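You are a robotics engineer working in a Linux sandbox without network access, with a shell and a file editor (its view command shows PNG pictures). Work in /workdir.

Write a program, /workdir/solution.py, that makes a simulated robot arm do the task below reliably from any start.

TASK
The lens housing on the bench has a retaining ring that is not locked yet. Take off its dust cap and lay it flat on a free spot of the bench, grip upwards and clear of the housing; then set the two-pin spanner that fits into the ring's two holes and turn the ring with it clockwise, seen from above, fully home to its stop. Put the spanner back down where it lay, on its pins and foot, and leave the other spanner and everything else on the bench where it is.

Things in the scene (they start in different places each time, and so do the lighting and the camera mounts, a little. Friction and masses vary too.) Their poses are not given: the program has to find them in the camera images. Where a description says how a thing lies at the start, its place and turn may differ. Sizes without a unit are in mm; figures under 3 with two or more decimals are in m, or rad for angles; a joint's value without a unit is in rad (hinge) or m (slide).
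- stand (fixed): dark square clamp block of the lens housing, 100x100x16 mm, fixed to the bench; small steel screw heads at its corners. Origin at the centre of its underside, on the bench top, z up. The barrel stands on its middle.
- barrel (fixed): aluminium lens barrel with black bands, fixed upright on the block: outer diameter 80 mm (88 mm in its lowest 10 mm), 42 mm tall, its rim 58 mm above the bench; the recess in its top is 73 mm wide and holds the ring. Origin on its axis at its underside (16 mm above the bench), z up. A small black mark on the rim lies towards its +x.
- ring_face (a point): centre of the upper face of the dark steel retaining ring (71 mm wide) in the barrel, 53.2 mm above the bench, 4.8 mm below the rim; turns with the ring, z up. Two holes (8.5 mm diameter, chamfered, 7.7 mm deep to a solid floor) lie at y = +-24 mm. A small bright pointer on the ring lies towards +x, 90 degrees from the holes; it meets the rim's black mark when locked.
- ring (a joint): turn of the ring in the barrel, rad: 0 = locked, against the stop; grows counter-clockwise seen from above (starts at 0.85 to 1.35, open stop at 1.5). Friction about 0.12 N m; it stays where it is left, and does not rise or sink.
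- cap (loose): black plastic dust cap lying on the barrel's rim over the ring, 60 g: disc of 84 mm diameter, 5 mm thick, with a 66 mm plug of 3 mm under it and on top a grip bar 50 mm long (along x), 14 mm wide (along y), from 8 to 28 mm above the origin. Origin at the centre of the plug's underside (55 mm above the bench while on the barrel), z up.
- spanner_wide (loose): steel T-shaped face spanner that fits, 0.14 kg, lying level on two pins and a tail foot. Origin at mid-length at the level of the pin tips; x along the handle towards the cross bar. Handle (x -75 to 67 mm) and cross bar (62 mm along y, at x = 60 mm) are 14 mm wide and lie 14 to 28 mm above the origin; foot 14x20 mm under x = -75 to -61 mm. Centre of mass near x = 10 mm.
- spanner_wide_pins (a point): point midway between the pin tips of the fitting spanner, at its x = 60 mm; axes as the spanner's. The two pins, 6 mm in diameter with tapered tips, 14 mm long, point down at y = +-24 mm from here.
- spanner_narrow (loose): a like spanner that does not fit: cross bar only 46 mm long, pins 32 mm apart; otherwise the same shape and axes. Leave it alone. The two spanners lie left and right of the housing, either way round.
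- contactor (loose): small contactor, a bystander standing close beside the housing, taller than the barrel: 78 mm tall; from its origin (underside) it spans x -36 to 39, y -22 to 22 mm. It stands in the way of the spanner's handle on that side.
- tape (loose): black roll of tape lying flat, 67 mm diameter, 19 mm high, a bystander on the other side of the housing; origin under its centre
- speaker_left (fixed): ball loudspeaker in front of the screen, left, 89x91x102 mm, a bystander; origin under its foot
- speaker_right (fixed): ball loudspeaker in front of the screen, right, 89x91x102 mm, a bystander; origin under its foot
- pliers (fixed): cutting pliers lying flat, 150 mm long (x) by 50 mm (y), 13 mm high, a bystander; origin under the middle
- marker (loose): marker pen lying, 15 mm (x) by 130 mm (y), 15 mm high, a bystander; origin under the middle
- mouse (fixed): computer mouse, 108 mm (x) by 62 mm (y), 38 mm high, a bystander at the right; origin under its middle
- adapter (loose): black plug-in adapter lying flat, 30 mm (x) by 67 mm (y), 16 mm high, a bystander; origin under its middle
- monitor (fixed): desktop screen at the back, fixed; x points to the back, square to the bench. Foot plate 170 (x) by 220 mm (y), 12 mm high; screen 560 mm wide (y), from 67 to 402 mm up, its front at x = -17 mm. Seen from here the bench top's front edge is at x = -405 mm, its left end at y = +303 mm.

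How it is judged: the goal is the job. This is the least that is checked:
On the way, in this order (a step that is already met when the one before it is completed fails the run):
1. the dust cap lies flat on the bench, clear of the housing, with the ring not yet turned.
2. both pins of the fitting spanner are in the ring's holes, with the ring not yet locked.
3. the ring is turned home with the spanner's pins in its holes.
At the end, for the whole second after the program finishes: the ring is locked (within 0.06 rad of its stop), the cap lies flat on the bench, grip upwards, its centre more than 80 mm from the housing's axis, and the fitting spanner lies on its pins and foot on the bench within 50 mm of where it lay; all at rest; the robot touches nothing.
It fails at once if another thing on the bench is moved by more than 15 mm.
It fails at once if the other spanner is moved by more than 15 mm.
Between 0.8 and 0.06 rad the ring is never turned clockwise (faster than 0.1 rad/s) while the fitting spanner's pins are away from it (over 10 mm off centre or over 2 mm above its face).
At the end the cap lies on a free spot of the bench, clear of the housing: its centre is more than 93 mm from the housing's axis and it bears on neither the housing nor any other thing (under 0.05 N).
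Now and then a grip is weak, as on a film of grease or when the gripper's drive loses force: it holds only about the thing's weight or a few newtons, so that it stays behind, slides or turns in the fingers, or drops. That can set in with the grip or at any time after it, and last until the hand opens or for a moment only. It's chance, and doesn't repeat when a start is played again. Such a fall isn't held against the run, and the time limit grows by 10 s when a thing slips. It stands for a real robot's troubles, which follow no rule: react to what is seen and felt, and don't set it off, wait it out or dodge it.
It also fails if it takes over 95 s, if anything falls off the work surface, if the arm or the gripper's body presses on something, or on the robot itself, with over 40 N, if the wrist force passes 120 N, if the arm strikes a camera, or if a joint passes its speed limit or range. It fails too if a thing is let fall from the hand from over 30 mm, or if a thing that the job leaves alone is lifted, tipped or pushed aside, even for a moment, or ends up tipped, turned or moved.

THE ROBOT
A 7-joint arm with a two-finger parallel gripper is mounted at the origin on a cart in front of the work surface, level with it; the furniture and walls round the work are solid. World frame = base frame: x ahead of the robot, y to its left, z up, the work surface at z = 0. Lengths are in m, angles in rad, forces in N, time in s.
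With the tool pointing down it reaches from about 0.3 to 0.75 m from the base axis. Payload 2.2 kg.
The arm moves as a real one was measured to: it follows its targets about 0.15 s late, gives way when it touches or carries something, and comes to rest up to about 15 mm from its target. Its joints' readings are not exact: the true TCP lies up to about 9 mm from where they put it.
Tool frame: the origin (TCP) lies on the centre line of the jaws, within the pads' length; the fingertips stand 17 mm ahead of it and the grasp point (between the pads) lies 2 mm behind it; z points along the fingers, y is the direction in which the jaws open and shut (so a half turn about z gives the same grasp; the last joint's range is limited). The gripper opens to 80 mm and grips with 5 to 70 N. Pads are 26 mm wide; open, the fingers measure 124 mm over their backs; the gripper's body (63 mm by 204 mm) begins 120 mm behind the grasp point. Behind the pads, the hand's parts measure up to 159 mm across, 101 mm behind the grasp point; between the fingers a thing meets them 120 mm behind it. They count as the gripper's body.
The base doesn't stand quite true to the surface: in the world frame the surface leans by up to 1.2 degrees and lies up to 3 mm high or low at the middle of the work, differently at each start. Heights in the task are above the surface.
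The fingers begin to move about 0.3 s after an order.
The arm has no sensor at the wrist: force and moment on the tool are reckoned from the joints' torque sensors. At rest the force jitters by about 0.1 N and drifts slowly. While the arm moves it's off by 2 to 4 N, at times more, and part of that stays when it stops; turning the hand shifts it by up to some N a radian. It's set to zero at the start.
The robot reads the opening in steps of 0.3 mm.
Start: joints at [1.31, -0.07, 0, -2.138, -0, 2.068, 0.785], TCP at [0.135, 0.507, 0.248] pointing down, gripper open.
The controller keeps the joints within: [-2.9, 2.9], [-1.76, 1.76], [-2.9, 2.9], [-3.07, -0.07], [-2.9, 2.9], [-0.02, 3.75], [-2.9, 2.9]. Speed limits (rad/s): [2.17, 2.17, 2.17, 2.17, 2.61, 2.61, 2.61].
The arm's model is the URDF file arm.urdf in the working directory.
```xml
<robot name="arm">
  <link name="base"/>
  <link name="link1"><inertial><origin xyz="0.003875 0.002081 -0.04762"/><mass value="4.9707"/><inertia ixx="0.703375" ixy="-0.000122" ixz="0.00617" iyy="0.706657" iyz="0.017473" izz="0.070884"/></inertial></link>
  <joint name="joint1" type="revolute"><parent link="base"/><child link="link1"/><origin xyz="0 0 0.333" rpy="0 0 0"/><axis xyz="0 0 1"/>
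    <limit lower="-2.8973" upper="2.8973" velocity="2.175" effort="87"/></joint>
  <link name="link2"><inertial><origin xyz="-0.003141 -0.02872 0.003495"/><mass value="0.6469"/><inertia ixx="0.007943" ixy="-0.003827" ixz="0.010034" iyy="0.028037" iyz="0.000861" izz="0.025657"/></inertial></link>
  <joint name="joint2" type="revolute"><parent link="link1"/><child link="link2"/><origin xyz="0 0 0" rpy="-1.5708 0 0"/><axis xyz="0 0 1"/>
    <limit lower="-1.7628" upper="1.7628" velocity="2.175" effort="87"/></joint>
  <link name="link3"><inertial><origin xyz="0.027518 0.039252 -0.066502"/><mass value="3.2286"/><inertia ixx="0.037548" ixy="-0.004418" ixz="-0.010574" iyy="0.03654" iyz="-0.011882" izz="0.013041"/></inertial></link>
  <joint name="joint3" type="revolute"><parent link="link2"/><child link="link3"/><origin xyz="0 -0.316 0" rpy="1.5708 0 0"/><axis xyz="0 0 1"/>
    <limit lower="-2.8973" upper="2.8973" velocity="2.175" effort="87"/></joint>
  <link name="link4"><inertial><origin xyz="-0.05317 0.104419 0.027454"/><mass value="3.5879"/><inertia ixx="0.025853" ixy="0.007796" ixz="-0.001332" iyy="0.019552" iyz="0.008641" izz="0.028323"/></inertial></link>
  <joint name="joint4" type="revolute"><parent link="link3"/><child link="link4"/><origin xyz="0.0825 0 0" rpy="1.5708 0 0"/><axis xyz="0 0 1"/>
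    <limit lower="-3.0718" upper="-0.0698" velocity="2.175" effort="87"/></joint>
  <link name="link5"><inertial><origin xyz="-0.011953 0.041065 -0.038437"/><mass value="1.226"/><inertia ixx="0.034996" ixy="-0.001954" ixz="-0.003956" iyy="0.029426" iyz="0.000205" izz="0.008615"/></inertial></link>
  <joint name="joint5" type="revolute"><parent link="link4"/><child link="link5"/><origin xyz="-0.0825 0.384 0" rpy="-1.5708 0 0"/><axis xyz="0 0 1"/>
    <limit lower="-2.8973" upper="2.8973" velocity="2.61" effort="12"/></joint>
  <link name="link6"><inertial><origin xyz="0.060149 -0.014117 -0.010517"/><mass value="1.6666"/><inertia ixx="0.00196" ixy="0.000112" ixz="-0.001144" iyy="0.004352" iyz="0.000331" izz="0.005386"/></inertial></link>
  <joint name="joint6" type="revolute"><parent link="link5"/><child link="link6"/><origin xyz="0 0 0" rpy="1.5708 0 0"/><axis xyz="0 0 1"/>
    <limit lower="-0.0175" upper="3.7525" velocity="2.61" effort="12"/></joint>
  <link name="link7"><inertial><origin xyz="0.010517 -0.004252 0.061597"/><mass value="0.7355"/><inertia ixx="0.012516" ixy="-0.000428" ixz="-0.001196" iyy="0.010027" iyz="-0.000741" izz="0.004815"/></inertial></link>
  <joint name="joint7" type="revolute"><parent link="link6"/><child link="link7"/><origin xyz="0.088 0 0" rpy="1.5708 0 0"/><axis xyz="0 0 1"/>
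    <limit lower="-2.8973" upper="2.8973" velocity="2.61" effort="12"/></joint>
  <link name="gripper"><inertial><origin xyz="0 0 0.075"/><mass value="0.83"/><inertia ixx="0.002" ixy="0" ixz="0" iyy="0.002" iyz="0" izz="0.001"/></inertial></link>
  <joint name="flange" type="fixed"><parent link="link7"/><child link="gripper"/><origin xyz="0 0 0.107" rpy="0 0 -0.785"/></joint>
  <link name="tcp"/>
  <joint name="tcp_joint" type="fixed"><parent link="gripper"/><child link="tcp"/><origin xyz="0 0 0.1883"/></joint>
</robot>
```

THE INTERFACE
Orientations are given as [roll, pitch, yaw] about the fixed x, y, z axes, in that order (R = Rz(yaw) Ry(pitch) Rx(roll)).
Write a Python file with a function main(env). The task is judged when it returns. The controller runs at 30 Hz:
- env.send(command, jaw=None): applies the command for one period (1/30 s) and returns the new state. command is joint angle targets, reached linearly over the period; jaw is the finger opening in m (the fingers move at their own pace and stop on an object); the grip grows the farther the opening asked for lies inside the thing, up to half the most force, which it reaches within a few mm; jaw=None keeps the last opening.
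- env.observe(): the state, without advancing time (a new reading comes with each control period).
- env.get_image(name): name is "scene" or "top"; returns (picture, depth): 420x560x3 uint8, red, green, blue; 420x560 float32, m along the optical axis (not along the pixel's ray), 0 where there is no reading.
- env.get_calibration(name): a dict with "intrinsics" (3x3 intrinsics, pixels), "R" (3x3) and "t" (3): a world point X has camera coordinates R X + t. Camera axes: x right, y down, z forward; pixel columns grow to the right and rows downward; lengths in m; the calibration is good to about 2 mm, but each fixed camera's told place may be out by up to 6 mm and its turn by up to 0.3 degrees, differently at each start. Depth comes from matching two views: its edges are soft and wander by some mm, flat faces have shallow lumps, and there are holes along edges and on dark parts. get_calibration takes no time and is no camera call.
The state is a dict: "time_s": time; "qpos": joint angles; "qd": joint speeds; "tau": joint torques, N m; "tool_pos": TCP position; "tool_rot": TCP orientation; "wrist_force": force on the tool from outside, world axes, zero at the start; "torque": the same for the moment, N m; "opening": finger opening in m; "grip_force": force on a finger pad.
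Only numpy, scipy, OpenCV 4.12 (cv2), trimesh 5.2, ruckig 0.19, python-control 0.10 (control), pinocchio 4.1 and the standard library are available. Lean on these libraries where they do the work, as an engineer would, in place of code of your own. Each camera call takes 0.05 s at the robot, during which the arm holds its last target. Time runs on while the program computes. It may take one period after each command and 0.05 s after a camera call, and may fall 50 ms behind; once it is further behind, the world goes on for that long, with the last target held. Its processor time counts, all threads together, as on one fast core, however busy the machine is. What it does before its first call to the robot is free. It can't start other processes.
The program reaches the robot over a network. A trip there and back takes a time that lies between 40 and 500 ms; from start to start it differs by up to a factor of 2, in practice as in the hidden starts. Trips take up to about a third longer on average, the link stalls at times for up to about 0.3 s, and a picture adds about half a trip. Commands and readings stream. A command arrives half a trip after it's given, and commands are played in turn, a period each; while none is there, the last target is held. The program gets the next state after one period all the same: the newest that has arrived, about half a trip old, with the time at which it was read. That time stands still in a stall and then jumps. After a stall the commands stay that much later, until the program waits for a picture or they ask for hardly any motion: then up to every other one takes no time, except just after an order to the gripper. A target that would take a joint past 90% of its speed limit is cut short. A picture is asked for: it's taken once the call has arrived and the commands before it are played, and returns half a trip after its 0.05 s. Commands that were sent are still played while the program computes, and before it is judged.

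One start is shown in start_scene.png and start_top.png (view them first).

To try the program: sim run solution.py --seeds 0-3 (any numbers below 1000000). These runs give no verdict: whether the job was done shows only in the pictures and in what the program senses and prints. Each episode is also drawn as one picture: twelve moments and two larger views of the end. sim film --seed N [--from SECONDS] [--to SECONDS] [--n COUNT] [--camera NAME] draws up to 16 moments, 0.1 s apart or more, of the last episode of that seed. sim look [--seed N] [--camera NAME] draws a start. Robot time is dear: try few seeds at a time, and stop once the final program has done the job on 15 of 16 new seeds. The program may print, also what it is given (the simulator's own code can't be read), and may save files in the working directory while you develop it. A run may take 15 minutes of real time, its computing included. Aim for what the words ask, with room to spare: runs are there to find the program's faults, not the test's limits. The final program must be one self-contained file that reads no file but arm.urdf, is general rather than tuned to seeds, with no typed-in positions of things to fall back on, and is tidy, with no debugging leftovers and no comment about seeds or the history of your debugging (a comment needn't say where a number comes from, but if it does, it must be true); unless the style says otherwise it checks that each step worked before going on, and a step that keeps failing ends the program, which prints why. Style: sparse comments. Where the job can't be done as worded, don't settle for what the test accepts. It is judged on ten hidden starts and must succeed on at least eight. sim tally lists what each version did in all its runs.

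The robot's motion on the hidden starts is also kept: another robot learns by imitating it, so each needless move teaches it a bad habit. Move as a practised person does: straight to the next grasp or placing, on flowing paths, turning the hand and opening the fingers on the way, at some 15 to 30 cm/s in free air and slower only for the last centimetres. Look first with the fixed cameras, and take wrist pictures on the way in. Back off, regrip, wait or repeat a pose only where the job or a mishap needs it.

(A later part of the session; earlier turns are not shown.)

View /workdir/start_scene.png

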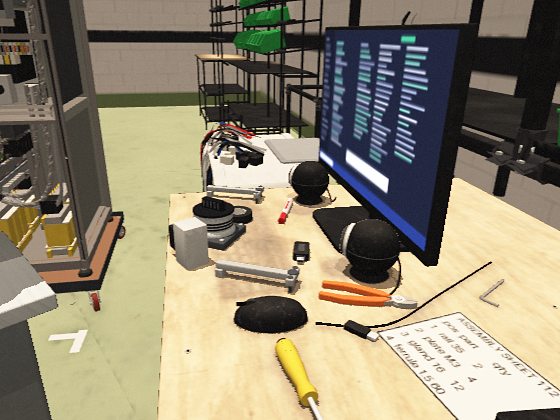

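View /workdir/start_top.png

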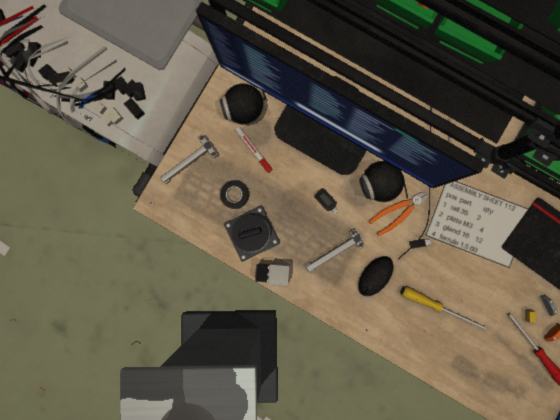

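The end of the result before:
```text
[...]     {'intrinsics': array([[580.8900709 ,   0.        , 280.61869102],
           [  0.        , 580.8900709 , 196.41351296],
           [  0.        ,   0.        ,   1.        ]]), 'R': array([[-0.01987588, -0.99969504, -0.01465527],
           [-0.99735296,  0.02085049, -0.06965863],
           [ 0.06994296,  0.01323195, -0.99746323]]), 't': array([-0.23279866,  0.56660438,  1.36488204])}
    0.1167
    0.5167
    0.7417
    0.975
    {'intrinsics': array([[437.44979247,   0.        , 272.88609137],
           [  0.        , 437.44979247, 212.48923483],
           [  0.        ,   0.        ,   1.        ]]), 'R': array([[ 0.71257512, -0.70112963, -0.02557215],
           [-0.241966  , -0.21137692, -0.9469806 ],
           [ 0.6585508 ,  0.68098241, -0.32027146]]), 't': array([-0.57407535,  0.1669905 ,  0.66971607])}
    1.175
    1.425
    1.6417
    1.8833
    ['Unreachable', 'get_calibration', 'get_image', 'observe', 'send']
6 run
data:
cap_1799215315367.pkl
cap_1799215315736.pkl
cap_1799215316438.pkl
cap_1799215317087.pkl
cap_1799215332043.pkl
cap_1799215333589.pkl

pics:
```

```bash
cd /workdir; cat > dev/v.py <<'E'
import numpy as np, pickle, glob, cv2
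fs=sorted(glob.glob('data/cap_*'))
def cloud(d,c):
    K,R,t=c['intrinsics'],c['R'],c['t']
    v,u=np.mgrid[:420,:560]
    P=np.stack([(u-K[0,2])/K[0,0]*d,(v-K[1,2])/K[1,1]*d,d],-1)
    return (P-t)@R
T=[];S=[];H=[];HS=[]
for f in fs:
    o=pickle.load(open(f,'rb'))
    for n,L,LH,box in(('top',T,H,(110,320,130,410)),('scene',S,HS,(160,340,140,380))):
        im,d=o[n][0]; c=o[n+'_cal']
        print(n,-c['R'].T@c['t'], np.std(np.array([x[0] for x in o[n]]).astype(float),0).mean(), np.median(np.std(np.array([x[1] for x in o[n]]),0)))
        P=cloud(d,c)
        h=cv2.applyColorMap(np.clip((P[...,2]+.01)/.1*255,0,255).astype('u1'),cv2.COLORMAP_TURBO); h[d==0]=0
        a,b,e,g=box
        L.append(cv2.resize(im[a:b,e:g,::-1],None,fx=2.5,fy=2.5,interpolation=cv2.INTER_CUBIC))
        LH.append(cv2.resize(h[a:b,e:g],None,fx=2.5,fy=2.5,interpolation=cv2.INTER_NEAREST))
for n,L in (('T',T),('S',S),('H',H),('HS',HS)):
    cv2.imwrite('dev/%s.png'%n,np.vstack([np.hstack(L[:3]),np.hstack(L[3:6])]))
E
python dev/v.py
```

View /workdir/dev/T.png

View /workdir/dev/H.png

View /workdir/dev/S.png

View /workdir/dev/HS.png

```text
top [ 0.46922728 -0.2639219   1.39963306] 0.8445215475033122 0.0034975219
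scene [-0.00456672 -0.85012737  0.36488697] 1.4539377780603369 0.0014497396
top [ 0.4885839  -0.24162878  1.37910048] 0.8317883549843156 0.0033818819
scene [ 0.00152813 -0.84877306  0.36341257] 1.4895125903884552 0.0013666516
top [ 0.51060722 -0.23546495  1.37265794] 0.8608915435095321 0.0033961856
scene [ 0.02377737 -0.8258972   0.37934039] 1.4908195002514584 0.0014075466
top [ 0.4617361  -0.25294302  1.39152829] 0.8456152811572316 0.0035547204
scene [-0.00107061 -0.8354511   0.36326919] 1.4807217282603802 0.0014781584
top [ 0.46501359 -0.2626017   1.39747681] 0.8829893712661011 0.0035078852
scene [ 0.00843578 -0.82326817  0.35794737] 1.5758006830470517 0.0014439393
top [ 0.50616662 -0.23392754  1.37207325] 0.8667051145327078 0.0034182346
scene [ 0.01746856 -0.82110014  0.40297349] 1.485402350033053 0.0014000426
```

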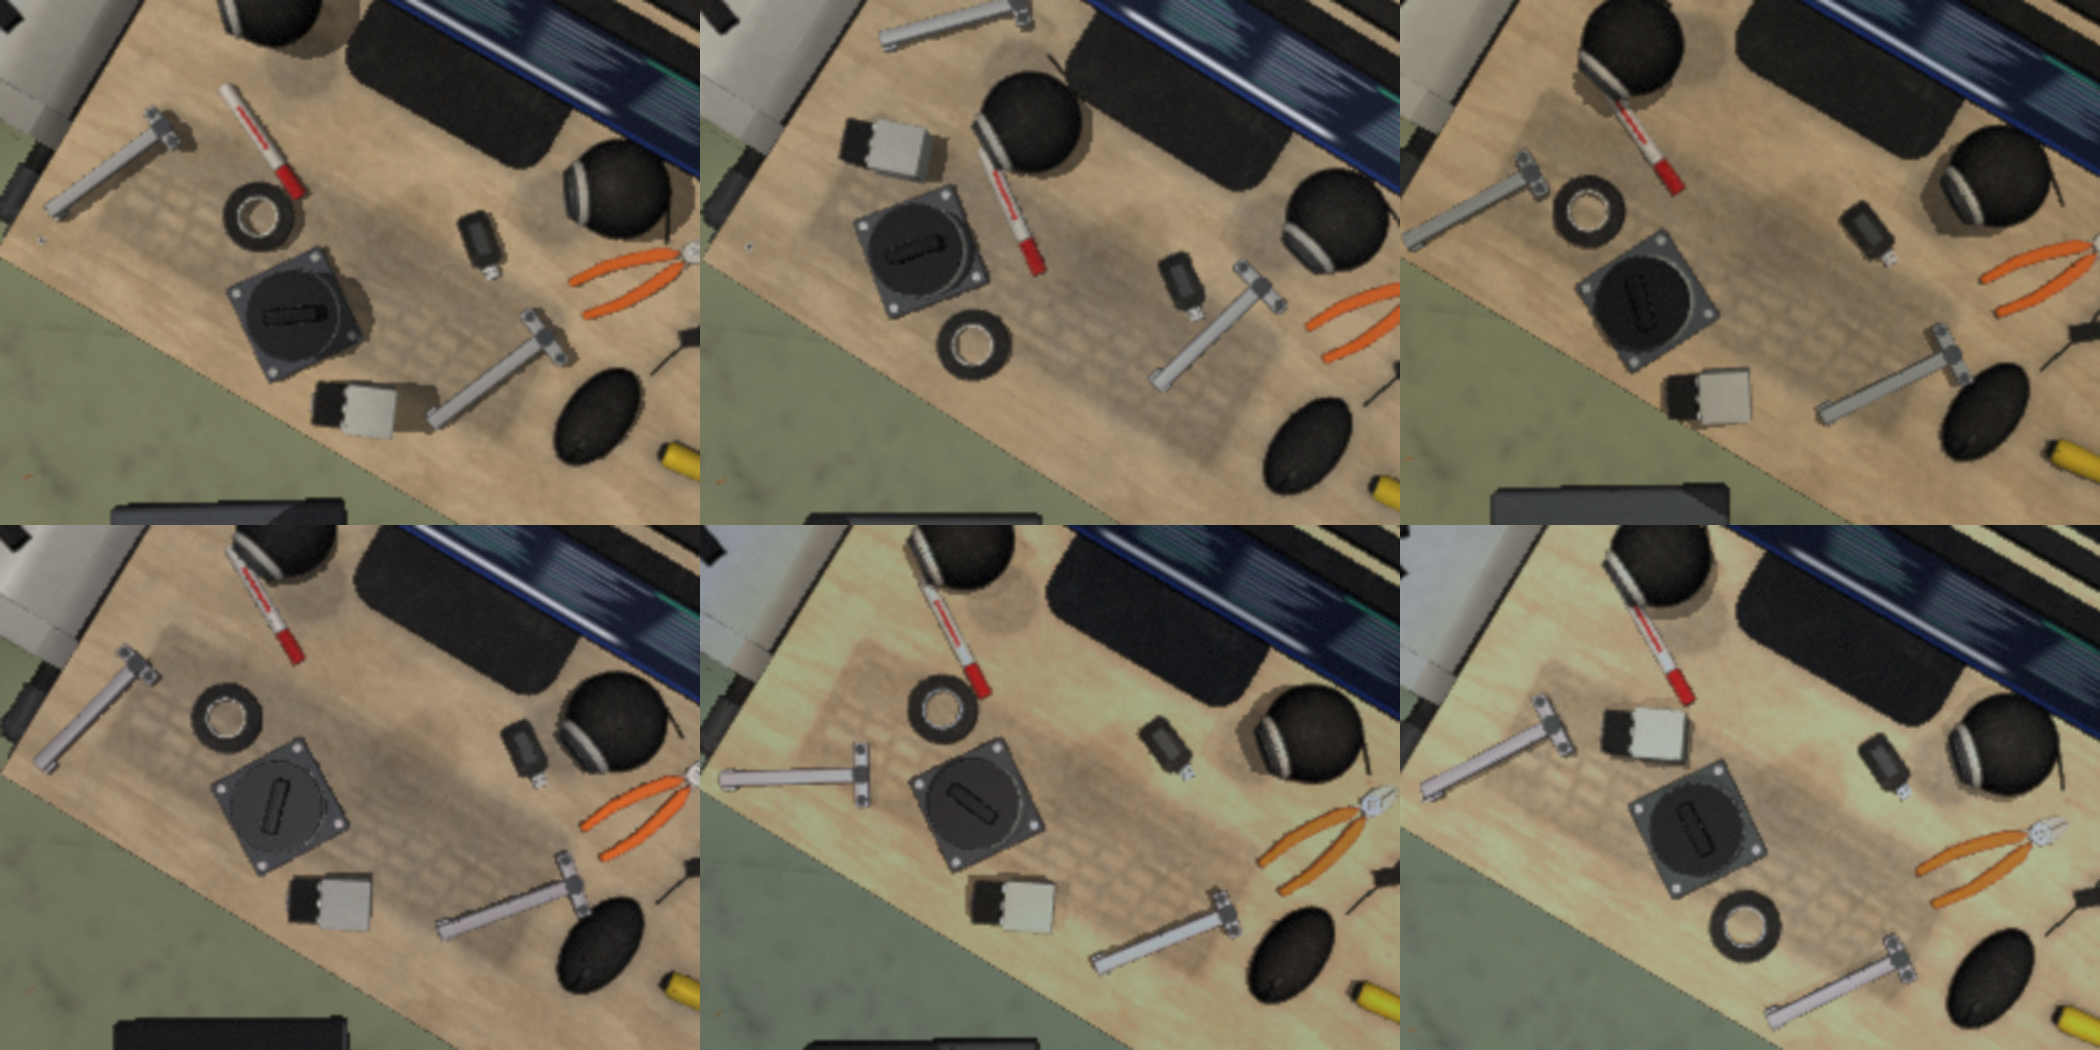

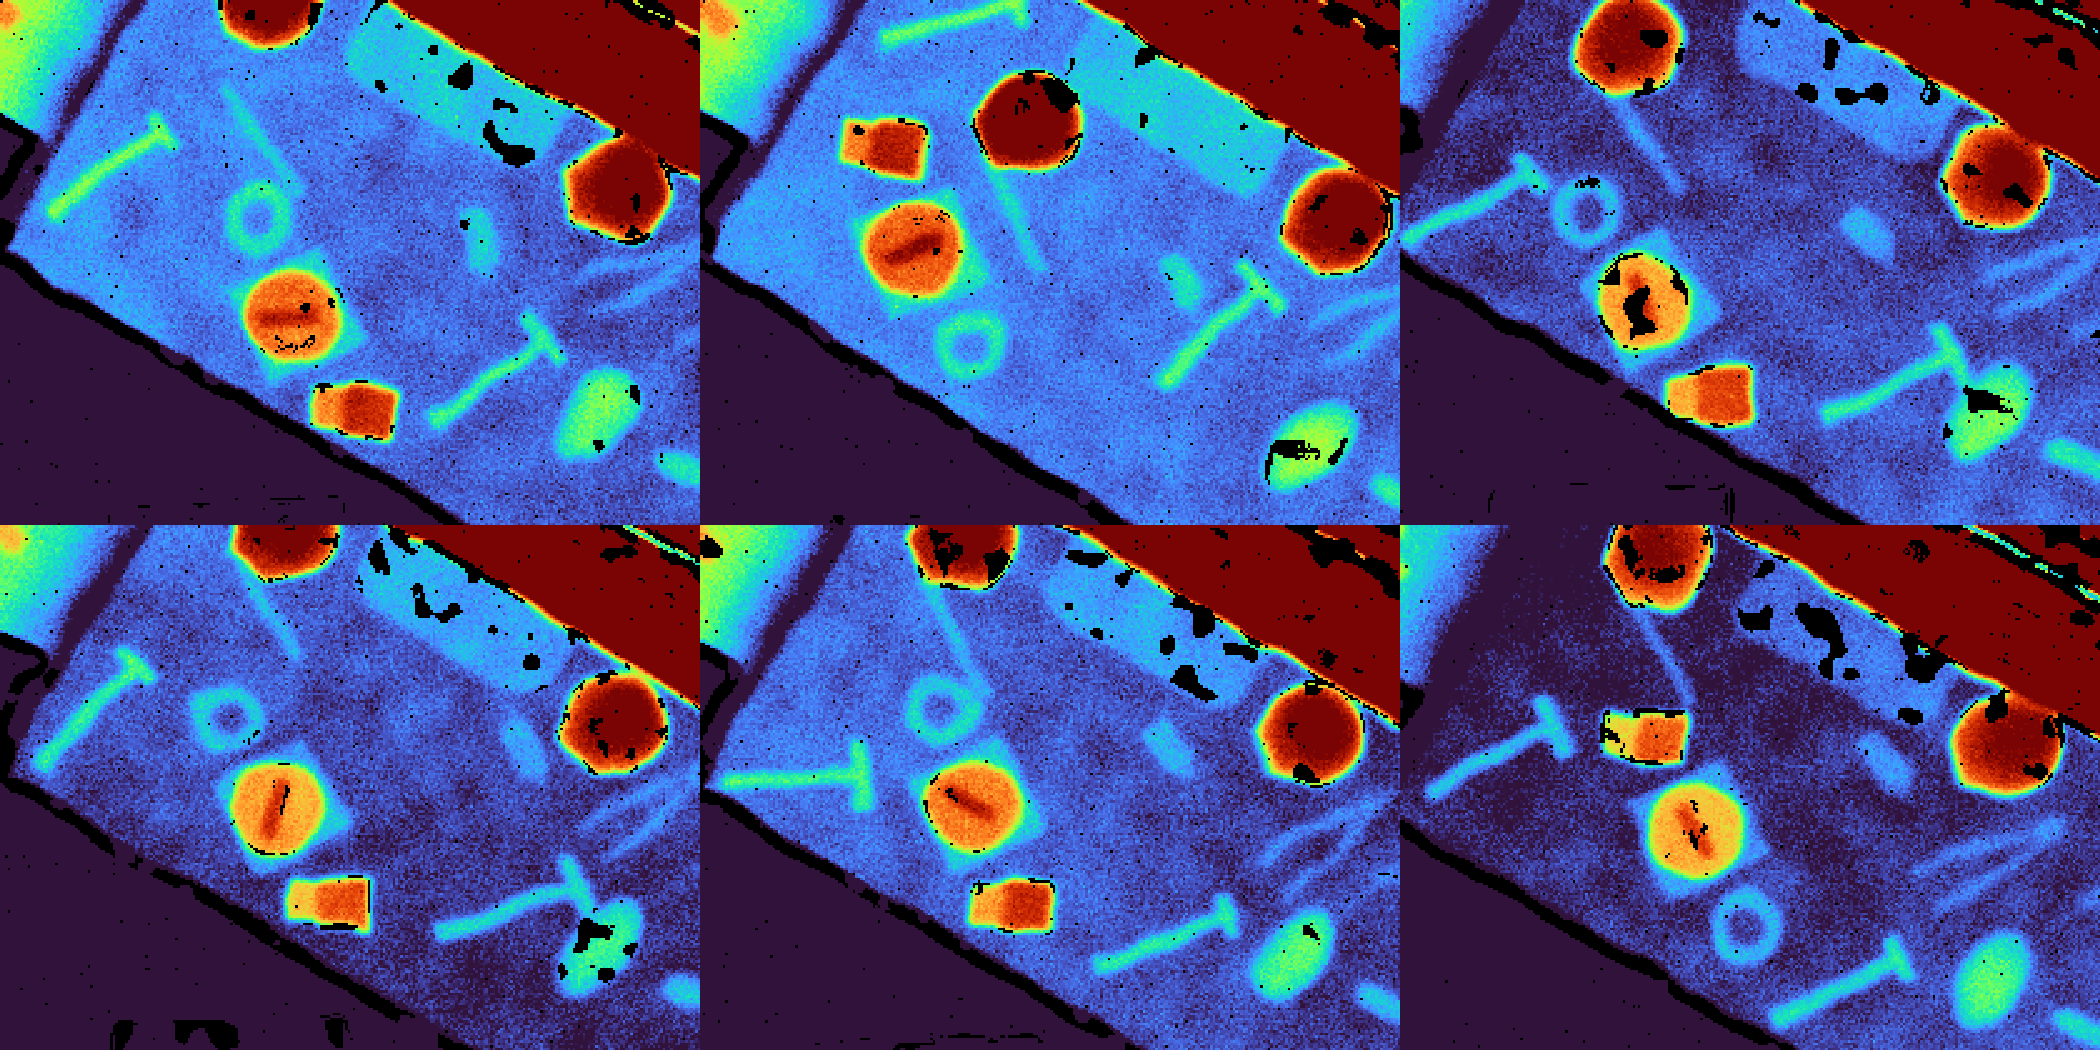

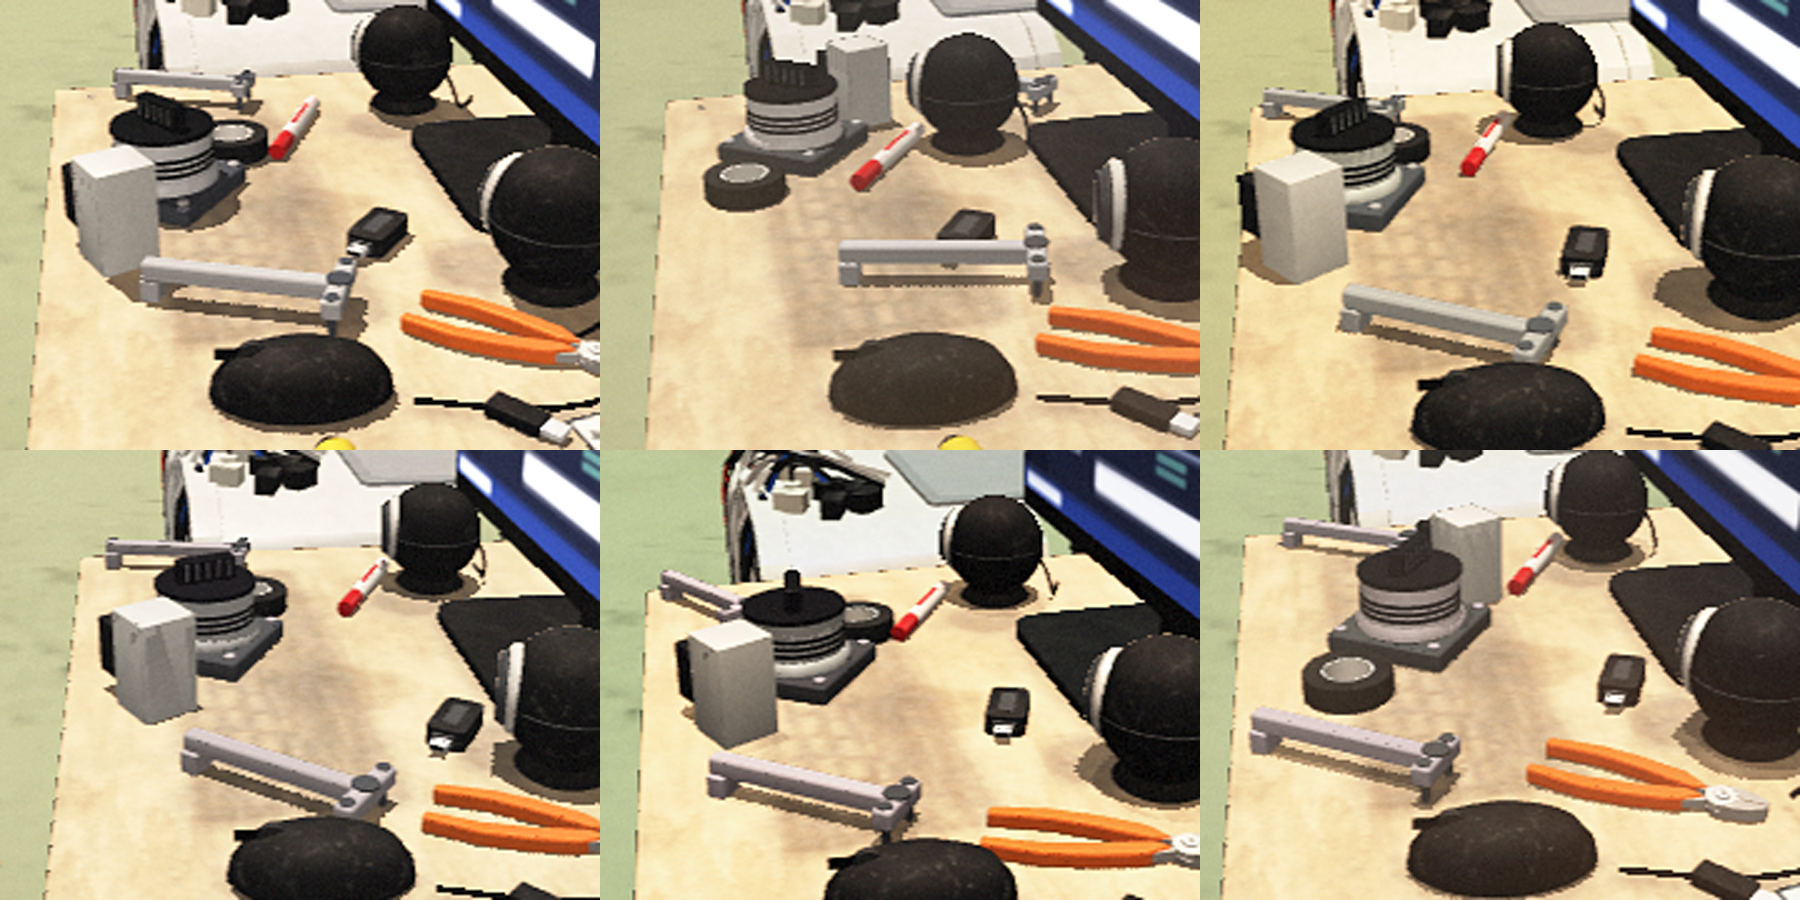

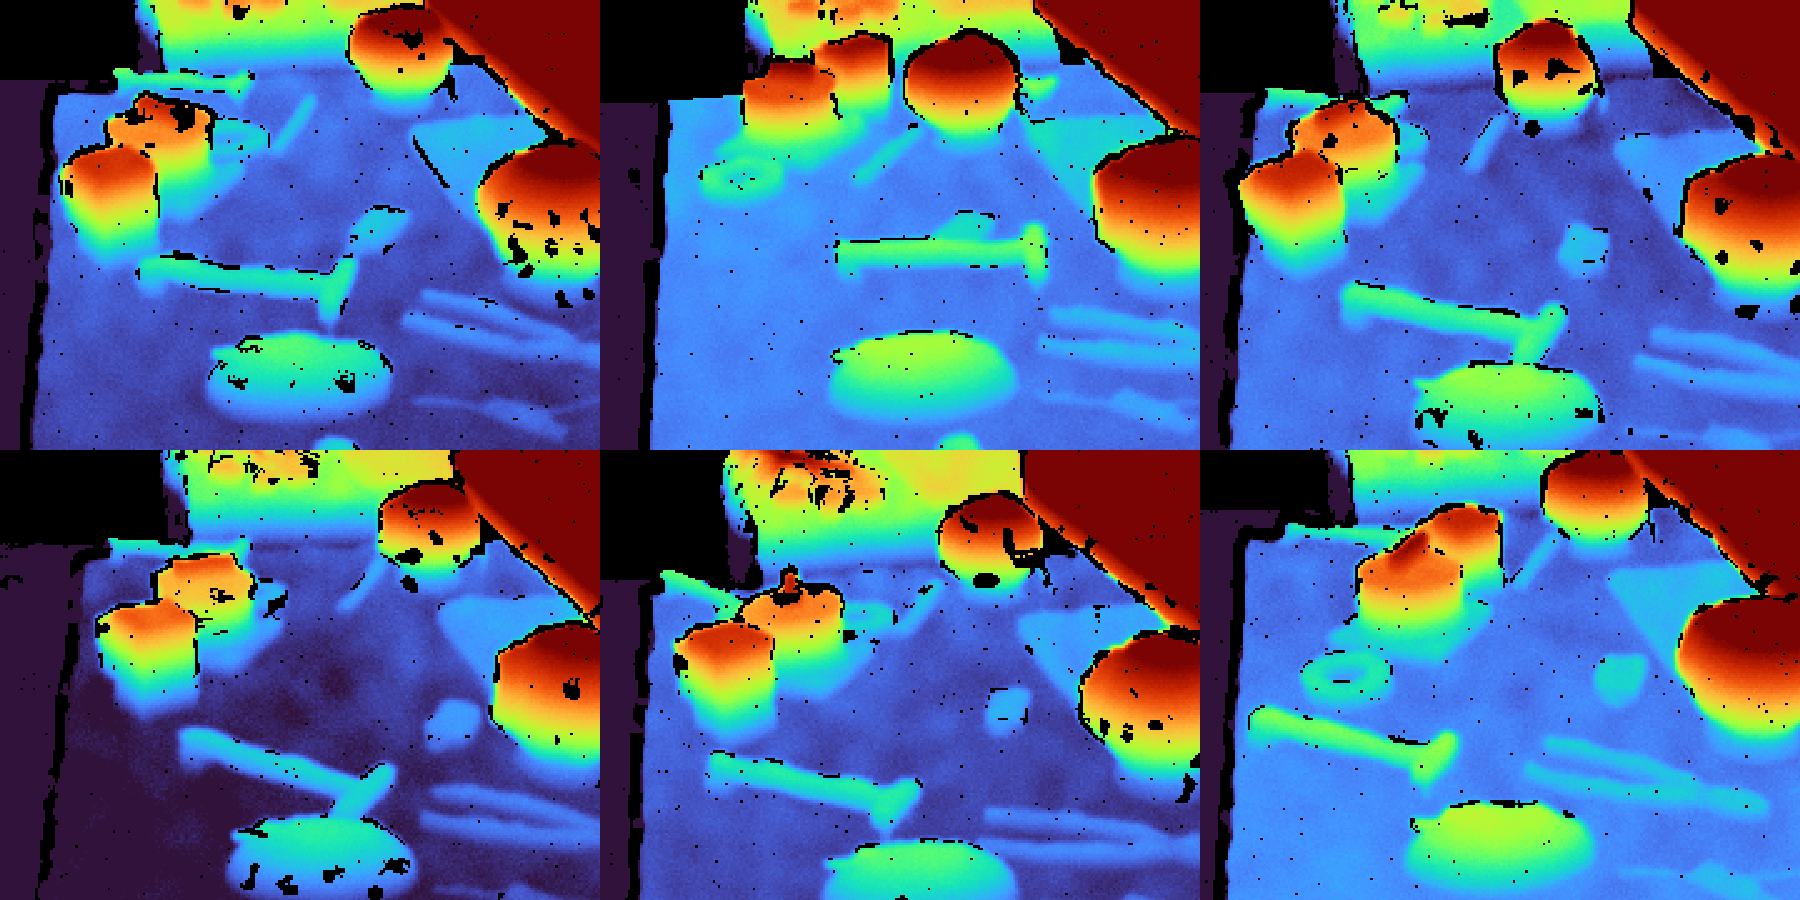

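```bash
cd /workdir; sim look --seed 1; sim look --seed 1 --camera x; ls pics; cat > dev/v2.py <<'E'
import numpy as np, pickle, glob, cv2
fs=sorted(glob.glob('data/cap_*'))
def cloud(d,c):
    K,R,t=c['intrinsics'],c['R'],c['t']
    v,u=np.mgrid[:420,:560]
    P=np.stack([(u-K[0,2])/K[0,0]*d,(v-K[1,2])/K[1,1]*d,d],-1)
    return (P-t)@R
L=[]
for f in fs:
    o=pickle.load(open(f,'rb'))
    for n in('top','scene'):
      for k in range(2):
        P=cloud(o[n][k][1],o[n+'_cal']).reshape(-1,3)
        P=P[(abs(P[:,2])<.03)&(np.hypot(P[:,0]-.4,P[:,1]+.3)<.35)]
        A=np.c_[P[:,0]-.35,P[:,1]+.2,np.ones(len(P))]; m=np.ones(len(P),bool)
        for th in(.012,.008,.006,.005,.005,.005,.005):
            w=np.linalg.lstsq(A[m],P[m,2],rcond=None)[0]; m=abs(A@w-P[:,2])<th
        print(n,np.round(w*1000,1),end=' ')
    print()
    c=o['top_cal']; im=np.mean([x[0] for x in o['top']],0).astype('f4')
    X,Y=np.mgrid[.75:.1:-.001,.15:-.6:-.001]
    p=(np.stack([X,Y,X*0+.02],-1)@c['R'].T+c['t'])@c['intrinsics'].T
    L.append(cv2.remap(im,(p[...,0]/p[...,2]).astype('f4'),(p[...,1]/p[...,2]).astype('f4'),cv2.INTER_CUBIC)[...,::-1])
cv2.imwrite('dev/T.png',np.vstack([np.hstack(L[:3]),np.hstack(L[3:6])]))
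o=pickle.load(open(fs[4],'rb'))
a=cv2.resize(o['top'][0][0][180:270,130:280,::-1],None,fx=10,fy=10,interpolation=cv2.INTER_NEAREST)
cv2.imwrite('dev/Z.png',a)
d=np.array([x[1] for x in o['top']]); print([(x==0)[200:260,210:270].sum() for x in d],(d==0).all(0)[200:260,210:270].sum())
E
python dev/v2.py
```

View /workdir/dev/T.png

View /workdir/dev/Z.png

```text
picture: /workdir/pics/look_1.png
look_1.png
top [ 7.4 13.2  2.9] top [ 6.5 14.   3.3] scene [ 5.7 18.9  1. ] scene [ 6.6 19.2  1.1] 
top [4.  8.6 5.2] top [5.1 9.5 5.1] scene [-3.  15.6  8.6] scene [-3.  15.3  8.5] 
top [-13.    1.8  -0.3] top [-13.7   0.3  -0.4] scene [-15.3   1.9   3.3] scene [-14.9   2.    3.3] 
top [22.4  1.1 -6.2] top [22.3  1.  -6.5] scene [23.3  1.4 -9.3] scene [23.9  1.6 -9.3] 
top [ 2.1 14.9  0.1] top [ 0.7 15.3  0.4] scene [-0.1 15.3  0.4] scene [-0.4 14.9  0.2] 
top [-12.6  -3.5  -4.5] top [-13.5  -2.   -4.2] scene [-12.8  -4.4   6.9] scene [-12.4  -3.9   7. ] 
[np.int64(73), np.int64(95), np.int64(70), np.int64(112)] 0
refused: cameras: scene, top
[ WARN:0@6.376] global loadsave.cpp:1063 imwrite_ Unsupported depth image for selected encoder is fallbacked to CV_8U.
```

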